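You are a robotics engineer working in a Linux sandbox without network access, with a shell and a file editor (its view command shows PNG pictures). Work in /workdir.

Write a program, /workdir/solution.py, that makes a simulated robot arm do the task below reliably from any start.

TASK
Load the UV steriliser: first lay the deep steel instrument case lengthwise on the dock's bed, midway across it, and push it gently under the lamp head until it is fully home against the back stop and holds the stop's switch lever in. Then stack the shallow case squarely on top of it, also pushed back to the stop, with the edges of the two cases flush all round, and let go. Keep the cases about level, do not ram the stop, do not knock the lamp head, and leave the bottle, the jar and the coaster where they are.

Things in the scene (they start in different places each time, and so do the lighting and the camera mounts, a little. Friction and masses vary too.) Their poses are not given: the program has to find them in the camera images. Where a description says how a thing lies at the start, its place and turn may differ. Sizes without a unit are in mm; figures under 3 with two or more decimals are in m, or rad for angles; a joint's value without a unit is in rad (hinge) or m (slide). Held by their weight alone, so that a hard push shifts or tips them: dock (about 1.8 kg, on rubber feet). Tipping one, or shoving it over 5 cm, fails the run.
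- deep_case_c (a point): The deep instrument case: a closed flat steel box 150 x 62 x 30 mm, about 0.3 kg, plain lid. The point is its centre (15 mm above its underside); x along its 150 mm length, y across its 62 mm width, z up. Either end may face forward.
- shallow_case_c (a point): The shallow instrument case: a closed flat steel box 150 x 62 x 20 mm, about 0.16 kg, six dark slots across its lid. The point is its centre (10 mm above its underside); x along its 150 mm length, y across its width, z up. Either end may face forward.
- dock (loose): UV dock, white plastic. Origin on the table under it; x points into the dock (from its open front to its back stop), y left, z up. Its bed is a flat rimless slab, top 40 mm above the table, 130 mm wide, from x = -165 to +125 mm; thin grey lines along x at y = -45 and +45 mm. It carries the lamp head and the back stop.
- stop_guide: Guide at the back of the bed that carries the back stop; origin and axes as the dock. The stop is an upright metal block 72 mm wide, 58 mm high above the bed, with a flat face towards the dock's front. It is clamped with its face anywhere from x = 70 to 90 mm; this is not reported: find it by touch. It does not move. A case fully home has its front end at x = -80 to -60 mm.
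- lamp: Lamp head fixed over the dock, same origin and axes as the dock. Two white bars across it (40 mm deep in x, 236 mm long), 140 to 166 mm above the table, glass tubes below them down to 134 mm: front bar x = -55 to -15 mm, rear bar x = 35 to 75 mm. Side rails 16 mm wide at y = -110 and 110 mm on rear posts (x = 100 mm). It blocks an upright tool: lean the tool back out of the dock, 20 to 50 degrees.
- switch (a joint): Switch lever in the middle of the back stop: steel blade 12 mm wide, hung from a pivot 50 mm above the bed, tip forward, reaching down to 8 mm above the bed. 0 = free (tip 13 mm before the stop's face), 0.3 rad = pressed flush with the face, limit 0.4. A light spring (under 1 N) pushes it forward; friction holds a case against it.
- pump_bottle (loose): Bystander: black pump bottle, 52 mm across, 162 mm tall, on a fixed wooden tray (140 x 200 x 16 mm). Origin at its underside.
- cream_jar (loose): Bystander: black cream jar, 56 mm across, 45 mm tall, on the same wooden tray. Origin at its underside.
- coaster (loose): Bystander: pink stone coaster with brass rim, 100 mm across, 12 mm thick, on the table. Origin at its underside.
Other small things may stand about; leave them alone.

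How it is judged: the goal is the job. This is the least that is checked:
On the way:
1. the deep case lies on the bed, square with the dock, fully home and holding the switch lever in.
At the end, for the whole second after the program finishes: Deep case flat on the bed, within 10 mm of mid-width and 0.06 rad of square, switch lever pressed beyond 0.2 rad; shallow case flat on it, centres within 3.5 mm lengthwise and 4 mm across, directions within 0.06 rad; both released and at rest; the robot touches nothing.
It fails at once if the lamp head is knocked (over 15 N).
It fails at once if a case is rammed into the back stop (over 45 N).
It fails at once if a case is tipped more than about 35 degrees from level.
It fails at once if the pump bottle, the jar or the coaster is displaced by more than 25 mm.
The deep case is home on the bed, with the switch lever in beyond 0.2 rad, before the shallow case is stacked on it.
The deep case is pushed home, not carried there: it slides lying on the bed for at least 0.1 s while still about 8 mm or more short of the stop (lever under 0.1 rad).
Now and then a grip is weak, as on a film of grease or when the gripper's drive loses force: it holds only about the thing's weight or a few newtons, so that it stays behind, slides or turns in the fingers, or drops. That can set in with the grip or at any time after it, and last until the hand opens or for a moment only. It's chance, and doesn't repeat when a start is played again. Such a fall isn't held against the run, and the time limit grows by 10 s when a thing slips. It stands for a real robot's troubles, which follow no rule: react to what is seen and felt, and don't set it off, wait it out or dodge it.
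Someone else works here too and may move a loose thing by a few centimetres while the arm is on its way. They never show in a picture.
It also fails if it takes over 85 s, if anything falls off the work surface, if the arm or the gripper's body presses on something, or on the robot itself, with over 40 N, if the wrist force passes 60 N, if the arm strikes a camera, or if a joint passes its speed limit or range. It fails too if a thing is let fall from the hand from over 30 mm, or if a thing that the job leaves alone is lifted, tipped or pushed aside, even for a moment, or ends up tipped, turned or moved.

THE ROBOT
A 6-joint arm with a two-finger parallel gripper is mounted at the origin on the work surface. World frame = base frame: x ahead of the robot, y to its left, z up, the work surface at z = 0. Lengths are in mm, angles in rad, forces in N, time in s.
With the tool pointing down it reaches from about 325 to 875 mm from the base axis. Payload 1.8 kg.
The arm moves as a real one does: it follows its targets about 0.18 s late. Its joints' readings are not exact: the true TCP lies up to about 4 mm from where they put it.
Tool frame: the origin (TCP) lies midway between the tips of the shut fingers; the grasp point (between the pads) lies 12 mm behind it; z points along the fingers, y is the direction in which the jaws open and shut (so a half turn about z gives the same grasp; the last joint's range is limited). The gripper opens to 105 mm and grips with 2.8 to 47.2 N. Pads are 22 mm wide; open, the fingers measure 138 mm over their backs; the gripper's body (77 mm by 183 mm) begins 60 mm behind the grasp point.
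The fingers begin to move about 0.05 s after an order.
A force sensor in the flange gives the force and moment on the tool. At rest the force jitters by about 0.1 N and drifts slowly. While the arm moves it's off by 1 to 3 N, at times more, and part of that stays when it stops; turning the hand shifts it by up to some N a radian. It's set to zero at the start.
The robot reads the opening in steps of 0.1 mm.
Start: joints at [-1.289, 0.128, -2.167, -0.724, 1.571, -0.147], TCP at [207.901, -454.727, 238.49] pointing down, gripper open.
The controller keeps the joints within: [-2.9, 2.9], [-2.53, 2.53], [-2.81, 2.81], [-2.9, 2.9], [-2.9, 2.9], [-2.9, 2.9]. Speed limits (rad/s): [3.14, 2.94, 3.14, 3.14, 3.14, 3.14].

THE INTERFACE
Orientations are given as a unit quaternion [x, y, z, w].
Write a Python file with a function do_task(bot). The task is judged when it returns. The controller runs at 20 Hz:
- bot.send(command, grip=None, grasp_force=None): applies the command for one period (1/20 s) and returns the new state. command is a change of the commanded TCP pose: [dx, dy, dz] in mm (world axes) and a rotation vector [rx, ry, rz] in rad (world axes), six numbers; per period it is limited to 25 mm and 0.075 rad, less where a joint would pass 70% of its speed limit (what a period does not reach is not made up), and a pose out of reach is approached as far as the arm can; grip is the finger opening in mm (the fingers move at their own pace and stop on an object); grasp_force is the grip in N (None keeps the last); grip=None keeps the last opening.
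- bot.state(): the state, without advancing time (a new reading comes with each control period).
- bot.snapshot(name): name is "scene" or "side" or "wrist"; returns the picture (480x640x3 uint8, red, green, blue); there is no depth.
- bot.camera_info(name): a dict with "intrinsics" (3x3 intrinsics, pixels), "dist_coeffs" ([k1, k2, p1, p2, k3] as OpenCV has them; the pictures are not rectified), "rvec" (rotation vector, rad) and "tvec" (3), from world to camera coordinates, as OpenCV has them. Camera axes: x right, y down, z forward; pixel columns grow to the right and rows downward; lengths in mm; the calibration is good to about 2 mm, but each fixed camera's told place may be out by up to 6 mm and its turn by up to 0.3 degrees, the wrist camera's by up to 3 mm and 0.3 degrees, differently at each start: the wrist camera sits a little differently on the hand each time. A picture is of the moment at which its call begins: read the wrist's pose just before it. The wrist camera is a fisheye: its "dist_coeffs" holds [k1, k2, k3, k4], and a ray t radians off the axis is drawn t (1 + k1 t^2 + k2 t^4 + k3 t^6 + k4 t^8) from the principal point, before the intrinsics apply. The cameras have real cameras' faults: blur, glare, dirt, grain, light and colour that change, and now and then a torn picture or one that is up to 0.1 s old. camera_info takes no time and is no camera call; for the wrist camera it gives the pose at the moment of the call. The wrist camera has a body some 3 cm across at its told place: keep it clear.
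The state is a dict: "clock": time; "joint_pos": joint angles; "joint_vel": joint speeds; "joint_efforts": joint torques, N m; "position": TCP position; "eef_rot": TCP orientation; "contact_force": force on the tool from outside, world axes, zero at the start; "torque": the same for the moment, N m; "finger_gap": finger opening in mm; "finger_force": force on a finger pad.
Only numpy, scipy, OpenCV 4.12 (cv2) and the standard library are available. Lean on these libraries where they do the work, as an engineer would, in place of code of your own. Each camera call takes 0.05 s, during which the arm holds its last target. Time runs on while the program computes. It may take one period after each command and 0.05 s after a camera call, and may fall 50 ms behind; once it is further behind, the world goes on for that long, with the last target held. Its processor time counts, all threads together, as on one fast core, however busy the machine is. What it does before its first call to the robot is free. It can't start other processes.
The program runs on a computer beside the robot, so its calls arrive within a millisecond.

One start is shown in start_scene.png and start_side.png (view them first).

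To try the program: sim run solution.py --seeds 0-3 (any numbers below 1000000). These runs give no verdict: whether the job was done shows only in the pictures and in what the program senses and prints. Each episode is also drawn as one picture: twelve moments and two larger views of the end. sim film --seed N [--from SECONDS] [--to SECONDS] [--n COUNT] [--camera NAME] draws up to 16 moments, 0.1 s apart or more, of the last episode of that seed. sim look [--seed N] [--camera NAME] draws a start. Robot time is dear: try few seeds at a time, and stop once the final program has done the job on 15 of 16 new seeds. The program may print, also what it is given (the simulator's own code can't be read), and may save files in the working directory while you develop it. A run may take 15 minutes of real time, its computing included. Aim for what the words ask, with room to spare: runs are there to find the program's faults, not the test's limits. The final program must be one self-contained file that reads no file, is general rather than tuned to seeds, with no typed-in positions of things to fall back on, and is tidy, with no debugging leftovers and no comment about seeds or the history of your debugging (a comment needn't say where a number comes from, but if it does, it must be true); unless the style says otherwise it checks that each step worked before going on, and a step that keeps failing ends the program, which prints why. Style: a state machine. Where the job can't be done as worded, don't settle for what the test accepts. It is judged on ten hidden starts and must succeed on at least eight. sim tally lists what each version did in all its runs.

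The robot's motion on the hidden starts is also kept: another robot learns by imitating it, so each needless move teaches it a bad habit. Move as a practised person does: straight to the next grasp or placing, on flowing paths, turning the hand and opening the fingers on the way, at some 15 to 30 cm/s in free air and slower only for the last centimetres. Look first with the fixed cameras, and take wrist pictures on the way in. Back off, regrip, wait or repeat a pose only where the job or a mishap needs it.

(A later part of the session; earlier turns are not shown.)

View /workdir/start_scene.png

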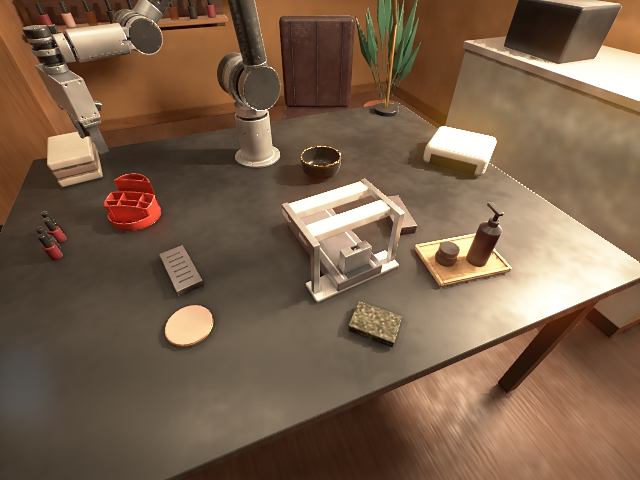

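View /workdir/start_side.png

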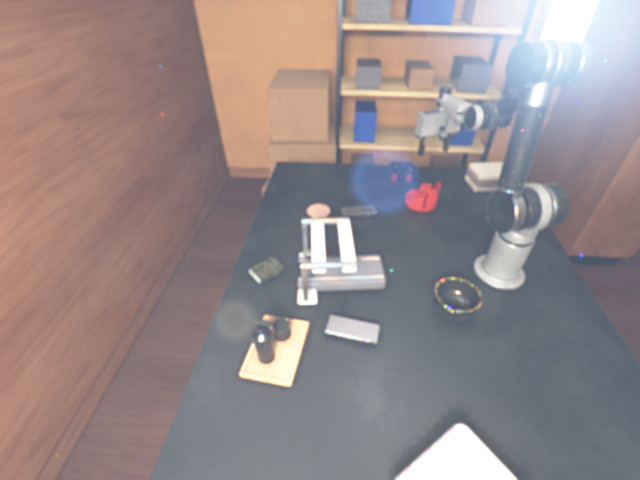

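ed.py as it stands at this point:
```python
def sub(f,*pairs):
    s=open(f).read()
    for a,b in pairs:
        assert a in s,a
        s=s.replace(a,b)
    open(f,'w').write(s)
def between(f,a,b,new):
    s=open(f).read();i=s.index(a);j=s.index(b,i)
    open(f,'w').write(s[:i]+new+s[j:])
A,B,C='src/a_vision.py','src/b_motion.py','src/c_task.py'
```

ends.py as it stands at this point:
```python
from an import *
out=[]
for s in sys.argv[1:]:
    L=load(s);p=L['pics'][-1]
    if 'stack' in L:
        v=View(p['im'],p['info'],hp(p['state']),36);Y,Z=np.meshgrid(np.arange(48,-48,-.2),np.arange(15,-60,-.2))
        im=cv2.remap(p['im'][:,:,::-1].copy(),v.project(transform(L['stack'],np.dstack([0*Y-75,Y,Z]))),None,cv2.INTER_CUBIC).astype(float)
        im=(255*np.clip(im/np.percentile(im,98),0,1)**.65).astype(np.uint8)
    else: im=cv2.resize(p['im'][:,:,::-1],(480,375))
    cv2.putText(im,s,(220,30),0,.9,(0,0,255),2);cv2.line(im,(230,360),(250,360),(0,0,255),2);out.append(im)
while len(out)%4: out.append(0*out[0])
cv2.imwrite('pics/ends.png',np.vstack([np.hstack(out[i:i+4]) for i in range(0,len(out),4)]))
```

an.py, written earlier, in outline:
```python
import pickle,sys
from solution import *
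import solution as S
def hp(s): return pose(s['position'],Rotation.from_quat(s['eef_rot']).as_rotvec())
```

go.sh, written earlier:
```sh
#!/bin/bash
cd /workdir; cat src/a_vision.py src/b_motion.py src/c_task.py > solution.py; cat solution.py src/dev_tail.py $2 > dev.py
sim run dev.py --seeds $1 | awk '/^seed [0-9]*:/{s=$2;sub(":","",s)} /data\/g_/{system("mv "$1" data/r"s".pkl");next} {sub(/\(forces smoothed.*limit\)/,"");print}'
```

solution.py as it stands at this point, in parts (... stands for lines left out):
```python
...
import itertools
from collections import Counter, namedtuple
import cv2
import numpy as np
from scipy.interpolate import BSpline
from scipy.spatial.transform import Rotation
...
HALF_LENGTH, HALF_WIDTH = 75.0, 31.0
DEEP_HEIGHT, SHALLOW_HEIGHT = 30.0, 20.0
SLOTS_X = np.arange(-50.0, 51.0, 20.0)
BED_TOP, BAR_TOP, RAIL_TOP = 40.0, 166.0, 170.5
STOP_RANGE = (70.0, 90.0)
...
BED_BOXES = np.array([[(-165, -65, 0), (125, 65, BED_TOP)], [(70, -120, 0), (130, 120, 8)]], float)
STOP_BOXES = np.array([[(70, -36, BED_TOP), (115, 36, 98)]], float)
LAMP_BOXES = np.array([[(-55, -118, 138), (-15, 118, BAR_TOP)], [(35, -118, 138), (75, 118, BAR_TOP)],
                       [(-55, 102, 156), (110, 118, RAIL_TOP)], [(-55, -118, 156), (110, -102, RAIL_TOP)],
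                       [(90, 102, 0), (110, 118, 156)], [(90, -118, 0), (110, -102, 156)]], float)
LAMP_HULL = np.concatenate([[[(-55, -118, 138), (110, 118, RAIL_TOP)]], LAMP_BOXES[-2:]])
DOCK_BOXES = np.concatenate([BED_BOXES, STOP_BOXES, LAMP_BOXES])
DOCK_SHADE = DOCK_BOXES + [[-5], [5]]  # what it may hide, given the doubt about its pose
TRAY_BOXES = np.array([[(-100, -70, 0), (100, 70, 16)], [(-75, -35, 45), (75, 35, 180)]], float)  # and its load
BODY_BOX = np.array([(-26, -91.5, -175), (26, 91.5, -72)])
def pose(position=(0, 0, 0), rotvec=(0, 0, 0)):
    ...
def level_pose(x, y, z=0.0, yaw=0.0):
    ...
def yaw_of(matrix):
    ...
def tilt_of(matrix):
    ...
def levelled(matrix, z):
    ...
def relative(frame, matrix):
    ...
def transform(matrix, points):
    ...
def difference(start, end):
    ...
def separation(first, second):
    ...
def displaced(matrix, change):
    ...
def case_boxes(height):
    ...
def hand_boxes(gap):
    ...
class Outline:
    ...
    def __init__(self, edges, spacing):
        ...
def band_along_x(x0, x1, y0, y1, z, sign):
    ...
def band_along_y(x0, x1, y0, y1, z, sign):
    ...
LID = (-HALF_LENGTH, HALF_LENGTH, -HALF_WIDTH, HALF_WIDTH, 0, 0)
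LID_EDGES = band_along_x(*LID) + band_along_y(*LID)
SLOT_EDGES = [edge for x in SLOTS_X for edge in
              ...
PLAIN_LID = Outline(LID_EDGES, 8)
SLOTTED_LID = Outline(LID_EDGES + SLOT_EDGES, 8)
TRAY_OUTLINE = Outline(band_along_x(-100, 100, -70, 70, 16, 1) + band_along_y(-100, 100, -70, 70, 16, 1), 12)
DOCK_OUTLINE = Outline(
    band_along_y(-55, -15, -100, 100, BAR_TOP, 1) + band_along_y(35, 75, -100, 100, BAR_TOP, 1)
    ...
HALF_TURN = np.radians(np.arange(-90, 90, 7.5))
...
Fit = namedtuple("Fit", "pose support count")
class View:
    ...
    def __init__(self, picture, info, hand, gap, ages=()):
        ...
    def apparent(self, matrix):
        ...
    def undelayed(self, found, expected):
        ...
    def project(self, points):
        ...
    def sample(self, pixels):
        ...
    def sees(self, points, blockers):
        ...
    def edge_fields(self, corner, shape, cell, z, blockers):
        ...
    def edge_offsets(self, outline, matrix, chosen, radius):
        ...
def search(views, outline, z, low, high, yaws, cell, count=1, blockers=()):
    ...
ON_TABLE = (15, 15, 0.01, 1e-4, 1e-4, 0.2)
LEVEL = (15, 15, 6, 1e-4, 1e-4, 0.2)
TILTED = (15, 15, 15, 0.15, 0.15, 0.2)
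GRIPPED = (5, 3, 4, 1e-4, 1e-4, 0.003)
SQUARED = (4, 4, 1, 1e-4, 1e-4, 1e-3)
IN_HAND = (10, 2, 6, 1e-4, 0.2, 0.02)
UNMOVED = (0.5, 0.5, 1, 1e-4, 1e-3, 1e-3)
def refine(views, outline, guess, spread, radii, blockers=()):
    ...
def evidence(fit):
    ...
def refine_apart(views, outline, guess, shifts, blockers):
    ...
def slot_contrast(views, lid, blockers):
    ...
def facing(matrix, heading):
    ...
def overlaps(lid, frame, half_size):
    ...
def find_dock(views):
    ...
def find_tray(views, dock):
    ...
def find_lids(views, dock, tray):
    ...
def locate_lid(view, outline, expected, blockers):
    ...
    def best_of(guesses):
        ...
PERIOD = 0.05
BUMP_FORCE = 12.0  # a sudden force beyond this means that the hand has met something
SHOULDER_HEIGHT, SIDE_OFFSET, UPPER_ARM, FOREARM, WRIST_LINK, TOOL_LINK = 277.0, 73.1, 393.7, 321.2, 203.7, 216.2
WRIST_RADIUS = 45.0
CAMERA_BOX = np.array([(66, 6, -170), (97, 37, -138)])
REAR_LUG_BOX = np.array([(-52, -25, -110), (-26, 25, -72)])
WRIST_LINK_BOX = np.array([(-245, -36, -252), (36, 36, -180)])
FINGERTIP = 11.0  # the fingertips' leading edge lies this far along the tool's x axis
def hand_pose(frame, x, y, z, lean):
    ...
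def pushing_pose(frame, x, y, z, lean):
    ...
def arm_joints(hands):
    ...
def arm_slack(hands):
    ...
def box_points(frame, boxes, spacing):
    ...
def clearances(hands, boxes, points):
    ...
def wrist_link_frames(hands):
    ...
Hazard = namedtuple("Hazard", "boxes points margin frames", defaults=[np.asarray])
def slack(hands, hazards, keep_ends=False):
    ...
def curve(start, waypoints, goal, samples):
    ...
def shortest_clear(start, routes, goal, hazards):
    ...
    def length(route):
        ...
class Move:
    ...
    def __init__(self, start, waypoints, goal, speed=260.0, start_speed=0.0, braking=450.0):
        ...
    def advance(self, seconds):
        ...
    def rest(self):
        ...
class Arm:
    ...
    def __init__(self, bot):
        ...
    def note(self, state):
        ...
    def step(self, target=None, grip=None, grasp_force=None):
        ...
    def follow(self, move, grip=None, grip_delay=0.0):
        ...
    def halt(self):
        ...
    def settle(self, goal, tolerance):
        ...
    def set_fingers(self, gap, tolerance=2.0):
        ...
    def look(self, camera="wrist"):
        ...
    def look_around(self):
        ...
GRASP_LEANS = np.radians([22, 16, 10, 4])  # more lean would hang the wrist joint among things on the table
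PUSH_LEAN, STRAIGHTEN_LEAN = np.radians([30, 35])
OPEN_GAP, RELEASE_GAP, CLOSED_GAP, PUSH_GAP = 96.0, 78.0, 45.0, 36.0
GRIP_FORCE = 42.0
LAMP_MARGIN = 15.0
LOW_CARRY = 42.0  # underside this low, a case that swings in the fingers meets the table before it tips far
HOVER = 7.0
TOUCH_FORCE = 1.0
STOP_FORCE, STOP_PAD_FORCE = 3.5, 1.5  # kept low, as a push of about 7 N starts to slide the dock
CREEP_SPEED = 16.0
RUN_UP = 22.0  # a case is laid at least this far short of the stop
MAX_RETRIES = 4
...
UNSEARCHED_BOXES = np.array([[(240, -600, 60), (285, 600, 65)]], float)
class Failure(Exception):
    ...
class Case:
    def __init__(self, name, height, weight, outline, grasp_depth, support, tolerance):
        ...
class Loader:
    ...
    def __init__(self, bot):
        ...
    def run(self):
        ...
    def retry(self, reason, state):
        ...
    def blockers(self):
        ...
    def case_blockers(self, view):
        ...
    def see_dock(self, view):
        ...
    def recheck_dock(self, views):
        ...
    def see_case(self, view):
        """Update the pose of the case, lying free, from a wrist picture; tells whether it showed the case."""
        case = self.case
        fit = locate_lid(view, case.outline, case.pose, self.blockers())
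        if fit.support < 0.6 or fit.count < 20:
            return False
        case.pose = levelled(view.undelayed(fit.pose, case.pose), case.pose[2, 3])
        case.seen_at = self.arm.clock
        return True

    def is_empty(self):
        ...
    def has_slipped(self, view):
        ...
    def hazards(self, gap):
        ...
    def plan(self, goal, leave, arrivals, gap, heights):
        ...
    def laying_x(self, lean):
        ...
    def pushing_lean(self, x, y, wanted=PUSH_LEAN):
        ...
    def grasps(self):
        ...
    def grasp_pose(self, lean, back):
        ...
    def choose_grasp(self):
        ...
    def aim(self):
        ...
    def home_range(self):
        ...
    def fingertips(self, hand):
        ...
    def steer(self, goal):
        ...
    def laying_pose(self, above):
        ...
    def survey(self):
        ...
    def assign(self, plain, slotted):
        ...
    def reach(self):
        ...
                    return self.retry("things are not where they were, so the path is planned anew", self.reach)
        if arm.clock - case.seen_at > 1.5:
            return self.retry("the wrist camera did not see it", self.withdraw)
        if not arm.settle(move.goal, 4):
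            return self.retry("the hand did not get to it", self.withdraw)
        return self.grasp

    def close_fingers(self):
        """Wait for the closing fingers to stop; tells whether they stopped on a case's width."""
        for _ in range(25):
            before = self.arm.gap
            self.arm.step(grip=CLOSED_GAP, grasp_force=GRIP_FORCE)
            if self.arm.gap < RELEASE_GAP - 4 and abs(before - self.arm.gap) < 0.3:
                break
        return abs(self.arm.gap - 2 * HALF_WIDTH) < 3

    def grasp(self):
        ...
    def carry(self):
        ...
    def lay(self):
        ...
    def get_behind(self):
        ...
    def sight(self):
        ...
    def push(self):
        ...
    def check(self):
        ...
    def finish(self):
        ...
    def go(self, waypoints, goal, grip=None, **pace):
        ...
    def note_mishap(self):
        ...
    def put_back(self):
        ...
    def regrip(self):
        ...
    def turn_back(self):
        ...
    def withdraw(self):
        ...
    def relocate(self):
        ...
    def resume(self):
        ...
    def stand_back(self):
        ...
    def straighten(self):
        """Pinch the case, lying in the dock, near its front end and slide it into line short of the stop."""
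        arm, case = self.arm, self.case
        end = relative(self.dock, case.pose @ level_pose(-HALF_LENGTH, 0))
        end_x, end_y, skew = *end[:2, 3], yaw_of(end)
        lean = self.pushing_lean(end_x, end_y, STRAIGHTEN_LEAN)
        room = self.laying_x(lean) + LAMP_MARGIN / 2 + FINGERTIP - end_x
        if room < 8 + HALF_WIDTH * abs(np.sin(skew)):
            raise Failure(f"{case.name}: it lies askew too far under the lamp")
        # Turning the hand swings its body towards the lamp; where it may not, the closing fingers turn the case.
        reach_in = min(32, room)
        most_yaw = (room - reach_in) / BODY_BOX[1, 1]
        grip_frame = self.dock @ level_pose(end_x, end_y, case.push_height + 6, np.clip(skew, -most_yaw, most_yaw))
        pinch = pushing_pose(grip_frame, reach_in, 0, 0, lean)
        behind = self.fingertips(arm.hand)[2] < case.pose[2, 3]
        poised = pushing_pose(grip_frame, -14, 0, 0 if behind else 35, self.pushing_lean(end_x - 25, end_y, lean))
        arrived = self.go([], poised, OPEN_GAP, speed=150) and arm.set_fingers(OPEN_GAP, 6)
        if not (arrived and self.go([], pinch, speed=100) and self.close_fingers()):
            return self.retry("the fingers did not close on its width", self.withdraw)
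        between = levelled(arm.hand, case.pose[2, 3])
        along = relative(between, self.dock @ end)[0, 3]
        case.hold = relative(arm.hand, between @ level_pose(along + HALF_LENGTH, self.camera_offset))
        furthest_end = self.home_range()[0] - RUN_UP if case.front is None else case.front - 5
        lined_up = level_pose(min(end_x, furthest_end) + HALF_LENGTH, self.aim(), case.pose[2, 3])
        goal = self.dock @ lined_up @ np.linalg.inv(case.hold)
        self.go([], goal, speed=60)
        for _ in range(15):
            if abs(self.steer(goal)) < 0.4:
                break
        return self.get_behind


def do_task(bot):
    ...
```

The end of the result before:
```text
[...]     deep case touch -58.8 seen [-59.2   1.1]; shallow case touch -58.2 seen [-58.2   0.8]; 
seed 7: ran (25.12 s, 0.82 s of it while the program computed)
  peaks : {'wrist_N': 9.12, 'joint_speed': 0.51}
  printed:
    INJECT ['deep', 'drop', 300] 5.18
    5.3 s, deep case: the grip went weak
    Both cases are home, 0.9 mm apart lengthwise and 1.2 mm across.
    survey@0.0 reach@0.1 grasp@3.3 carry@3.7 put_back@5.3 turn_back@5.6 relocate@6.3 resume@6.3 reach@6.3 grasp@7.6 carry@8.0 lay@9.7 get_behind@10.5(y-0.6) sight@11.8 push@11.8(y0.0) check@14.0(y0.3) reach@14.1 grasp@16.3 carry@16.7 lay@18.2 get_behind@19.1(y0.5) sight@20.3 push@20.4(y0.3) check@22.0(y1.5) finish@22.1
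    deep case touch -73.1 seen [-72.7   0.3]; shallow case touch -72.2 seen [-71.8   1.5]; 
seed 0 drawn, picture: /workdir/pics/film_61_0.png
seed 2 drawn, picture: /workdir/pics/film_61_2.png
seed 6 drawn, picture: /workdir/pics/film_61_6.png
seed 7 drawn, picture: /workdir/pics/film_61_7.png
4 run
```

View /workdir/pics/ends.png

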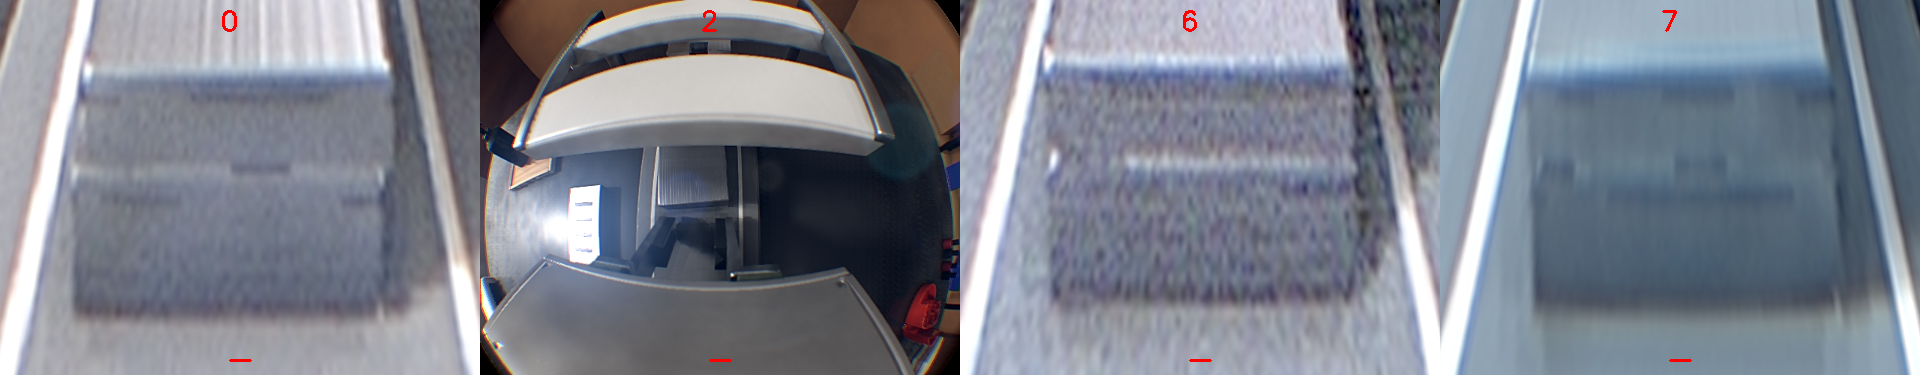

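```bash
cd /workdir; c(){ python3 an.py s $@ | sed -E 's/ c \[[^]]*\]//'; echo; }; c 2 20 23.6 4;  python3 an.py p 2 19 33.3 | cut -c1-150
```

View /workdir/pics/an.png

```text
20.19 straig [-119.9   -0.4   51.4] l30 lag [ 2.7 -1.2 -1.3] F [-1.4  2.3  0.8] g40.1 f0
20.39 straig [-112.7   -4.2   52.9] l31 lag [13.4 -7.9  0.9] F [-1.4  3.0  0.4] g75.5 f0
20.59 straig [-99.2 -13.8  52.0] l31 lag [ 6.9 -2.5  3.2] F [-1.2  2.5  0.2] g95.5 f0
20.79 straig [-92.8 -16.7  55.9] l32 lag [ 1.3  0.5 -0.7] F [-1.5  2.8  0.7] g96.0 f0
20.99 straig [-88.1 -16.6  55.1] l32 lag [13.3  0.5  0.2] F [-1.8  2.2  0.6] g96.0 f0
21.19 straig [-70.9 -16.4  55.9] l32 lag [15.9  0.6 -0.7] F [-2.7  2.3  1.0] g96.0 f0
21.39 straig [-53.2 -16.2  56.6] l32 lag [ 6.8  0.5 -1.4] F [-1.1  2.2  0.5] g96.0 f0
21.59 straig [-47.0 -16.2  56.3] l32 lag [ 0.6  0.5 -1.1] F [-1.6  1.7  1.0] g91.8 f0
21.79 straig [-46.4 -16.1  55.9] l32 lag [ 0.1  0.4 -0.7] F [-2.8  1.3  1.7] g63.2 f41
21.99 straig [-46.3 -16.1  55.9] l32 lag [-0.6  6.7 -0.4] F [-5.5  1.1  4.3] g63.2 f41
22.19 straig [-46.2 -13.1  56.0] l32 lag [-1.7 13.4 -0.1] F [-2.3  1.3  0.1] g63.2 f41
22.39 straig [-47.2  -3.0  56.6] l32 lag [-0.8  3.6 -0.6] F [-0.7  1.4 -0.3] g63.2 f41
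22.59 straig [-47.6   1.4  56.7] l32 lag [-0.3 -0.5 -0.8] F [-1.2  1.2 -0.9] g63.2 f41
22.79 get_be [-47.3   1.7  57.6] l32 lag [-3.9 -0.8 -1.5] F [-1.6  1.4  1.2] g76.5 f0
22.99 get_be [-53.2   1.1  58.6] l32 lag [-23.2  -0.3  -6.9] F [-1.5  1.5  0.5] g77.9 f0
23.19 get_be [-75.1  -0.6  56.9] l31 lag [-13.6   1.4  -7.4] F [-0.4  1.4  1.4] g78.0 f0
23.39 get_be [-86.7   0.1  50.8] l30 lag [-2.1  0.7 -1.3] F [-1.1  2.7  0.8] g73.9 f0

19.99 sight  | DOCK_ [631.5  15.5  -0.0] yaw-9.7 tilt0 s0.86 n175 | PLAIN [636.9   6.7  68.8] yaw-3.2 tilt0 s0.88 n25
23.54 sight  | DOCK_ [632.2  15.3   0.1] yaw-9.7 tilt0 s0.86 n153 | PLAIN [638.2  21.5  68.0] yaw-4.2 tilt0 s0.95 n20
26.29 sight  | DOCK_ [632.2  15.4   0.0] yaw-9.7 tilt0 s0.87 n153 | PLAIN [638.3  18.1  68.5] yaw-4.0 tilt0 s0.95 n20
30.09 sight  | DOCK_ [632.2  15.4   0.1] yaw-9.7 tilt0 s0.87 n153 | PLAIN [638.5  19.8  69.4] yaw-4.0 tilt0 s0.95 n20
33.24 sight  | DOCK_ [632.2  15.4   0.1] yaw-9.7 tilt0 s0.85 n154 | PLAIN [639.1  21.0  68.2] yaw-4.3 tilt0 s0.95 n19
```

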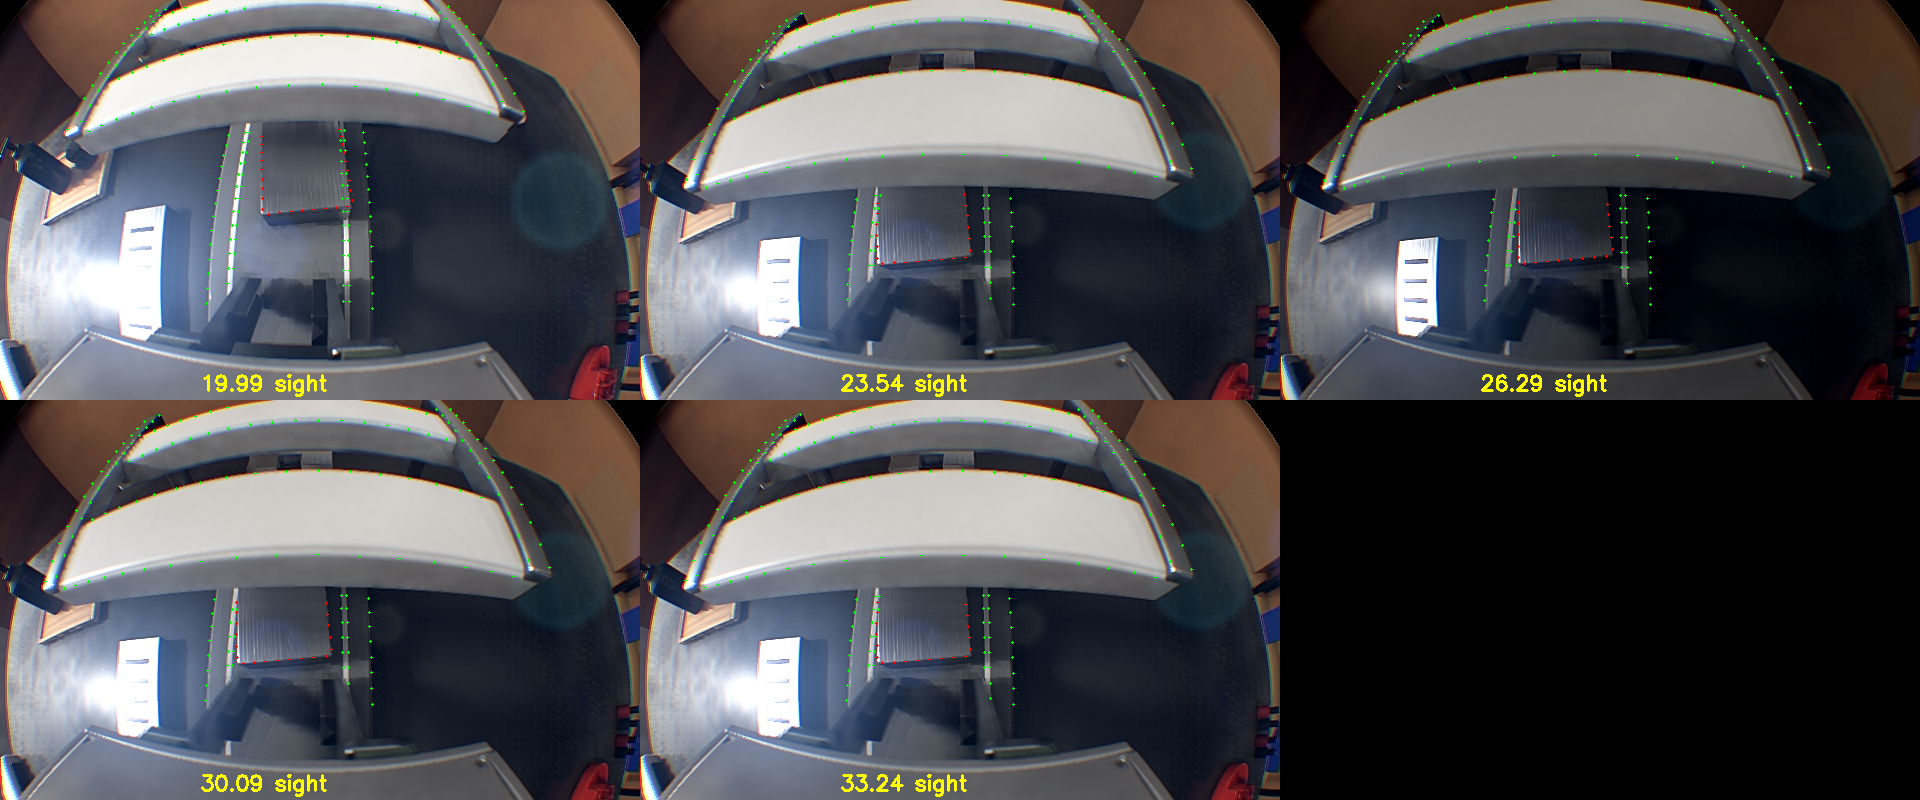

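```bash
cd /workdir; python3 - <<'E'
from ed import *
sub(C,("        # Turning the hand swings its body towards the lamp; where it may not, the closing fingers turn the case.\n",""),
("        most_yaw = (room - reach_in) / BODY_BOX[1, 1]\n","        most_yaw = (room - reach_in) / BODY_BOX[1, 1]  # turning the hand swings its body towards the lamp\n"),
("def close_fingers(self):","def close_fingers(self, excess=3.0):"),("return abs(self.arm.gap - 2 * HALF_WIDTH) < 3","return -3 < self.arm.gap - 2 * HALF_WIDTH < excess"),
("speed=100) and self.close_fingers()","speed=100) and self.close_fingers(excess=11)"))
between(C,"        along = relative(between, self.dock @ end)","        goal = self.dock @ lined_up",'''        held_end = relative(between, self.dock @ end)
        # Friction can jam the case askew between the pads, which shows as a wider gap.
        jammed = yaw_of(held_end) if arm.gap > 2 * HALF_WIDTH + 0.2 else 0.0
        held_end = level_pose(held_end[0, 3], self.camera_offset - jammed * reach_in / 2, 0, jammed)
        case.hold = relative(arm.hand, between @ held_end @ level_pose(HALF_LENGTH, 0))
        furthest_end = self.home_range()[0] - RUN_UP if case.front is None else case.front - 5
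        end_x = min(end_x - BODY_BOX[1, 1] * max(abs(jammed) - most_yaw, 0), furthest_end)
        lined_up = level_pose(end_x + HALF_LENGTH, self.aim(), case.pose[2, 3])
''')
sub(C,("if fit.support < 0.6 or fit.count < 20:","if fit.support < 0.6 or fit.count < 16:"))
E
echo '[[636,22,"shallow","weak",95],[557,37,"shallow","weak",60],[633,8,"deep","weak",105],[586,-44,"shallow","weak",85]]' > faults.json; ./go.sh 2,8,9,10 src/fault.py; python3 ends.py 2 8 9 10
```

View /workdir/pics/ends.png

```text
seed 2: ran (38.38 s, 1.43 s of it while the program computed)
  peaks : {'wrist_N': 10.74, 'joint_speed': 0.51}; upsets: ['deep_case was moved 19 mm at 2.0 s']
  printed:
    INJECT ['shallow', 'weak', 95] 15.18
    15.2 s, shallow case: the grip went weak
    19.9 s, deep case: it lies out of line
    21.9 s, deep case: the fingers did not close on its width
    Both cases are home, 1.0 mm apart lengthwise and 0.5 mm across.
    survey@0.0 reach@0.1 grasp@3.3 carry@3.7 lay@5.8 get_behind@6.6(y-0.8) sight@7.9 push@8.0(y-0.1) check@10.7(y-1.3) reach@10.8 grasp@13.3 carry@13.7 put_back@15.2 regrip@16.8 withdraw@17.0 relocate@17.8 resume@17.8 sight@19.9 straighten@19.9 withdraw@21.9 relocate@22.8 straighten@22.9 get_behind@25.4(y0.6) sight@26.4 push@26.5(y3.9) check@27.7(y5.3) reach@27.7 grasp@29.7 carry@30.1 lay@31.5 get_behind@32.4(y5.4) sight@33.6 push@33.6(y5.4) check@35.3(y4.8) finish@35.3
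    deep case touch -65.3 seen [-66.2   5.3]; shallow case touch -64.3 seen [-65.4   4.8]; 
seed 8: ran (24.56 s, 0.66 s of it while the program computed)
  peaks : {'wrist_N': 8.45, 'joint_speed': 0.57}; upsets: ['deep_case was moved 16 mm at 3.4 s']
  printed:
    INJECT ['shallow', 'weak', 60] 17.21
    Both cases are home, 1.1 mm apart lengthwise and 1.1 mm across.
    survey@0.0 reach@0.1 grasp@4.8 carry@5.2 lay@6.9 get_behind@7.7(y-1.0) sight@9.0 push@9.1(y-0.5) check@12.0(y0.3) reach@12.1 grasp@14.9 carry@15.3 lay@17.5 get_behind@18.4(y-0.2) sight@19.6 push@19.6(y0.2) check@21.3(y-0.8) finish@21.3
    deep case touch -60.8 seen [-60.8   0.3]; shallow case touch -59.7 seen [-59.2  -0.8]; 
seed 9: ran (22.2 s, 0.75 s of it while the program computed)
  peaks : {'wrist_N': 9.88, 'joint_speed': 0.51}; upsets: ['deep_case was moved 22 mm at 1.5 s']
  printed:
    INJECT ['deep', 'weak', 105] 5.01
    Both cases are home, 0.6 mm apart lengthwise and 0.2 mm across.
    survey@0.0 reach@0.1 grasp@2.8 carry@3.2 lay@5.6 get_behind@6.3(y-1.0) sight@7.6 push@7.6(y-0.4) check@10.4(y0.5) reach@10.5 grasp@13.0 carry@13.4 lay@15.2 get_behind@16.2(y0.6) sight@17.4 push@17.4(y0.2) check@19.1(y0.2) finish@19.1
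    deep case touch -64.4 seen [-63.8   0.5]; shallow case touch -63.7 seen [-63.7   0.2]; 
seed 10: ran (23.16 s, 0.81 s of it while the program computed)
  peaks : {'wrist_N': 8.41, 'joint_speed': 0.51}
  printed:
    INJECT ['shallow', 'weak', 85] 15.89
    Both cases are home, 0.7 mm apart lengthwise and 1.5 mm across.
    survey@0.0 reach@0.1 grasp@4.8 carry@5.2 lay@6.9 get_behind@7.9(y0.1) sight@9.2 push@9.2(y0.3) check@11.8(y2.2) reach@11.8 grasp@14.2 carry@14.6 lay@16.3 get_behind@17.1(y1.7) sight@18.3 push@18.4(y1.7) check@20.1(y0.6) finish@20.1
    deep case touch -67.6 seen [-67.9   2.2]; shallow case touch -66.9 seen [-67.1   0.6]; 
seed 2 drawn, picture: /workdir/pics/film_65_2.png
seed 8 drawn, picture: /workdir/pics/film_65_8.png
seed 9 drawn, picture: /workdir/pics/film_65_9.png
seed 10 drawn, picture: /workdir/pics/film_65_10.png
4 run
```

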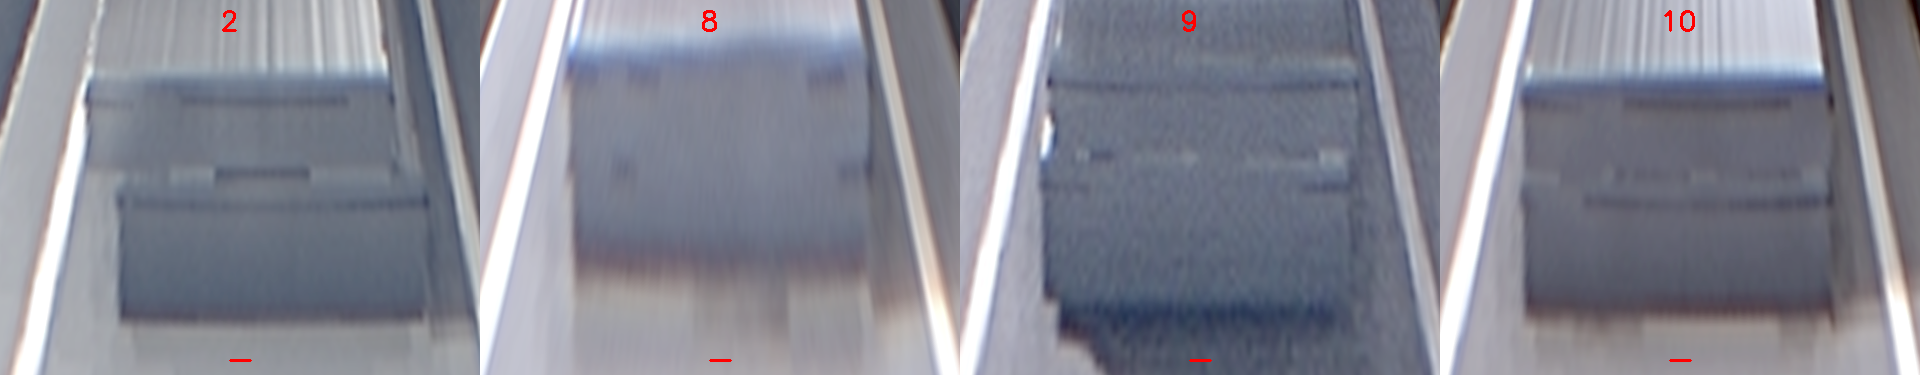

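```bash
cd /workdir; c(){ python3 an.py s $@ | sed -E 's/ c \[[^]]*\]//'; echo; }; c 2 21.2 22 2; c 2 27.3 28.7 2;  python3 an.py p 2 19 39 | cut -c1-150 | grep -E 'sight|check|reloc'; python3 - <<'E'
import subprocess,cv2,numpy as np
o=[]
for a,b in((26.3,26.5),(27.6,27.8),(28.2,29),(33.5,33.7),(35.2,35.4),(36,39)):
    subprocess.run(['python3','an.py','p','2',str(a),str(b)],capture_output=True);o.append(cv2.resize(cv2.imread('pics/an.png')[100:330,150:470],None,fx=2,fy=2,interpolation=cv2.INTER_CUBIC))
cv2.imwrite('pics/an.png',(255*(np.vstack([np.hstack(o[:3]),np.hstack(o[3:])])/255)**.7).astype(np.uint8))
E
```

View /workdir/pics/an.png

```text
21.24 straig [-103.3  -11.6   53.9] l31 lag [10.4  0.7  1.4] F [-2.2  3.4  0.5] g96.0 f0
21.34 straig [-97.7 -11.6  54.4] l31 lag [4.8 0.7 0.8] F [-1.3  2.3  1.0] g96.0 f0
21.44 straig [-95.0 -11.5  55.1] l32 lag [2.1 0.6 0.1] F [-1.4  1.9  0.6] g96.0 f0
21.54 straig [-93.9 -11.5  55.4] l32 lag [ 1.0  0.6 -0.1] F [-1.4  2.3  0.8] g84.2 f0
21.64 straig [-93.4 -11.4  55.5] l32 lag [ 0.5  0.5 -0.3] F [-1.5  2.1  0.9] g65.9 f0
21.74 straig [-93.1 -11.4  55.7] l32 lag [ 0.2  0.5 -0.5] F [-1.5  2.1  1.0] g49.1 f0
21.84 straig [-92.9 -11.4  55.9] l32 lag [ 0.0  0.5 -0.7] F [-1.1  1.8  0.8] g45.5 f0
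21.94 straig [-92.8 -11.4  56.0] l32 lag [-0.1  0.5 -0.8] F [-1.3  1.7  1.0] g45.0 f0

27.39 push   [-78.8   1.4  49.8] l30 lag [ 3.4 -1.6 -0.3] F [-2.6  2.3 -0.2] g36.0 f0
27.49 push   [-77.1   1.8  50.1] l30 lag [ 3.3 -3.3 -0.6] F [-1.4  2.2 -0.1] g36.0 f0
27.59 push   [-75.6   1.5  50.0] l30 lag [ 3.4 -4.6 -0.5] F [-4.6  3.0  0.5] g36.0 f1
27.69 push   [-74.3  -0.1  50.0] l30 lag [-5.5  0.6 -0.5] F [-10.0   5.5   2.8] g36.0 f4
27.84 reach  [-74.3  -0.5  50.1] l30 lag [-7.2  1.1  2.3] F [-5.0  3.2 -0.8] g36.0 f2
27.94 reach  [-76.6  -1.2  51.6] l30 lag [-9.9  2.7  9.3] F [-1.2  3.1  0.2] g36.0 f0
28.04 reach  [-82.0  -2.2  55.3] l30 lag [-12.6   9.1  18.9] F [-0.6  0.4 -0.2] g36.0 f0
28.14 reach  [-88.5   0.4  66.0] l30 lag [-12.9  18.5  18.3] F [-1.4  0.1 -0.2] g36.0 f0
28.24 reach  [-93.7   8.8  80.4] l30 lag [-11.7  29.3   8.0] F [0.5 1.6 1.3] g36.0 f0
28.39 reach  [-99.8  32.1  91.1] l29 lag [-8.3 37.8 -2.6] F [-0.4  2.3  2.6] g56.8 f0
28.49 reach  [-105.6   50.5   89.7] l28 lag [-5.0 49.5 -1.3] F [-1.6  3.1  0.4] g75.5 f0
28.59 reach  [-109.0   76.3   89.0] l26 lag [-3.3 44.5 -0.5] F [-0.7  1.9 -0.8] g92.1 f0
28.69 reach  [-110.7  100.7   90.8] l25 lag [-3.2 38.1 -3.4] F [0.3 3.1 0.5] g95.5 f0

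19.88 sight  | DOCK_ [631.3  15.5  -0.2] yaw-9.7 tilt0 s0.89 n175 | PLAIN [590.7  11.0  74.3] yaw-9.5 tilt0 s0.79 n38
22.84 relocate  | DOCK_ [632.6  15.7   0.6] yaw-9.4 tilt0 s0.94 n163 | PLAIN [635.4   4.1  73.9] yaw-9.6 tilt9 s1.00 n21
26.44 sight  | DOCK_ [632.0  15.4   0.1] yaw-9.7 tilt0 s0.85 n153 | PLAIN [638.1  19.6  68.6] yaw-6.1 tilt0 s0.90 n20
27.69 check  | PLAIN [642.0  19.4  70.0] yaw-9.2 tilt0 s0.75 n16
33.56 sight  | DOCK_ [631.8  15.4  -0.0] yaw-9.5 tilt0 s0.86 n180 | SLOTT [584.6  28.7  90.0] yaw-9.1 tilt0 s0.95 n76
35.27 check  | SLOTT [642.7  18.8  90.5] yaw-9.2 tilt0 s0.89 n28
```

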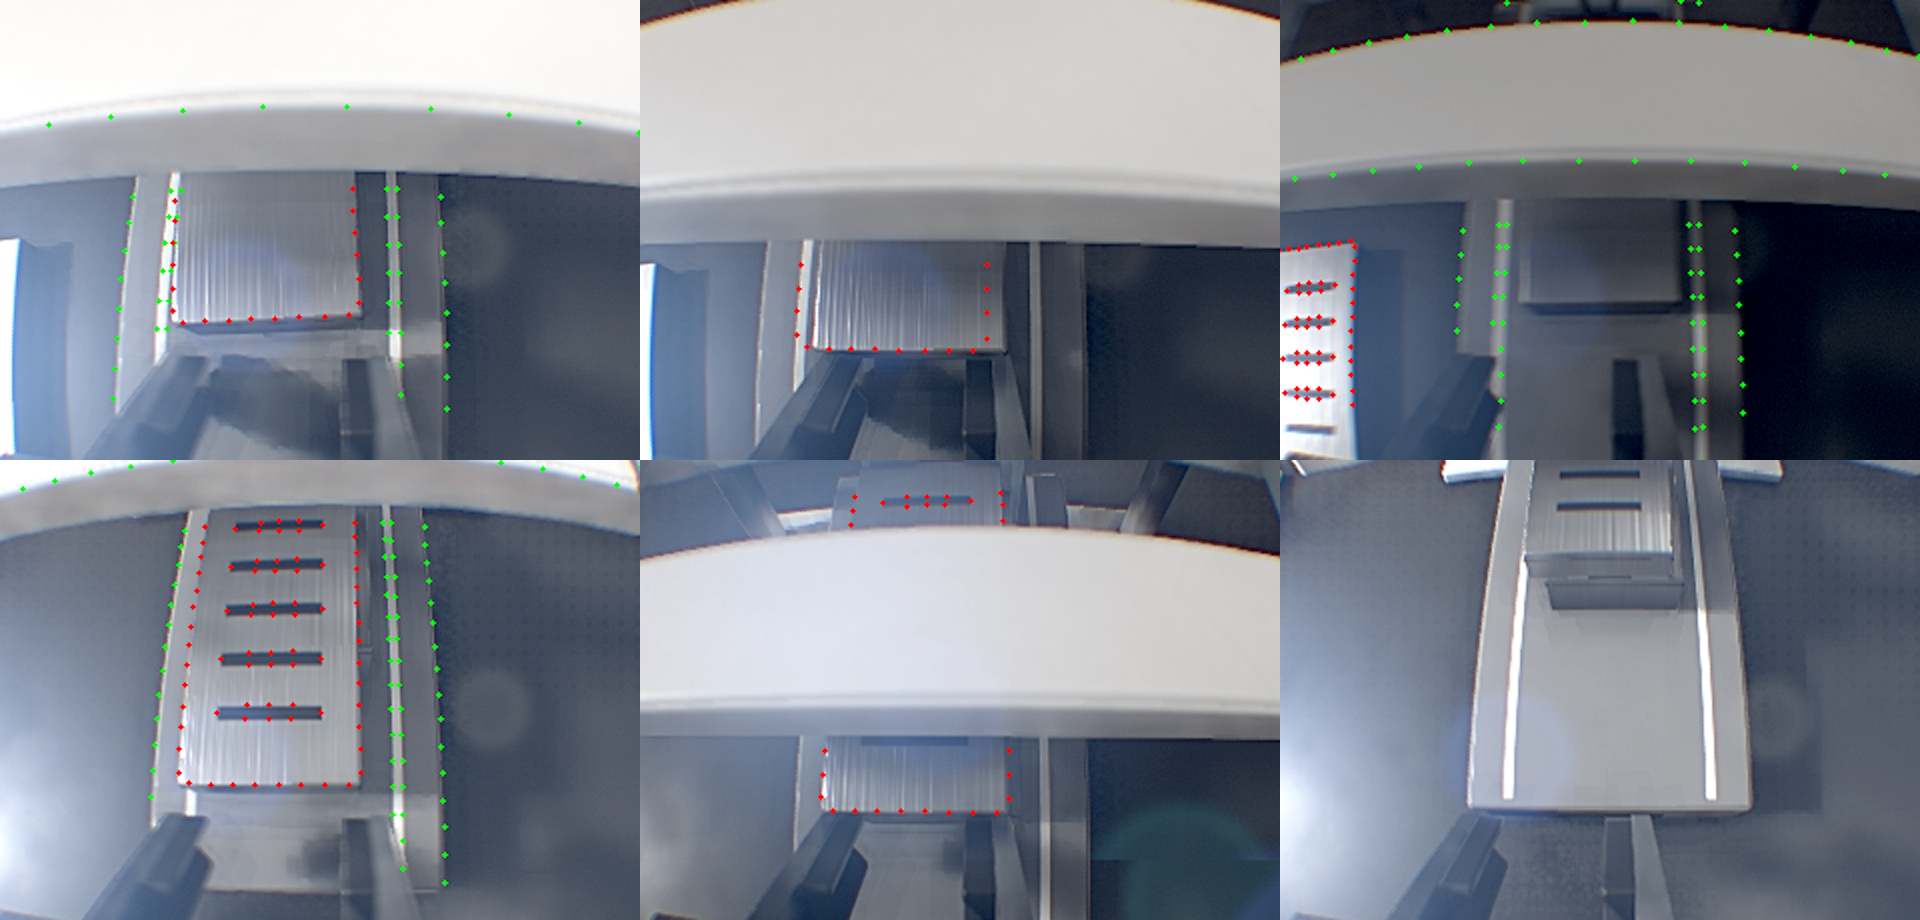

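```bash
cd /workdir; cat > ck.py <<'E'
from an import *
out=[]
for s in sys.argv[1:]:
    for p in load(s)['pics']:
        if p['st']!='check' or not p['fits'] or p['fits'][0][0]!='PLAIN_LID': continue
        f=p['fits'][0];v=View(p['im'],p['info'],hp(p['state']),36);Y,X=np.meshgrid(np.arange(48,-48,-.2),np.arange(-35,-82,-.25))
        im=cv2.remap(p['im'][:,:,::-1].copy(),v.project(transform(f[1],np.dstack([X,Y,0*X]))),None,cv2.INTER_CUBIC).astype(float)
        im=(255*np.clip(im/np.percentile(im[90:],99),0,1)**.7).astype(np.uint8);d=relative(f[1],f[2][0])[1,3]
        for e in(-31,31):
            cv2.line(im,(int((48-e)*5),170),(int((48-e)*5),188),(0,255,0),2);cv2.line(im,(int((48-e-d)*5),150),(int((48-e-d)*5),168),(0,0,255),2)
        cv2.putText(im,'%s d%.1f s%.2f n%d'%(s,d,*f[2][1:]),(120,20),0,.6,(0,0,255),2);out.append(im)
while len(out)%4: out.append(0*out[0])
cv2.imwrite('pics/ck.png',np.vstack([np.hstack(out[i:i+4]) for i in range(0,len(out),4)]))
E
python3 ck.py 0 1 2 3 4 5 6 7 8 9 10 11 20 25 32
```

View /workdir/pics/ck.png

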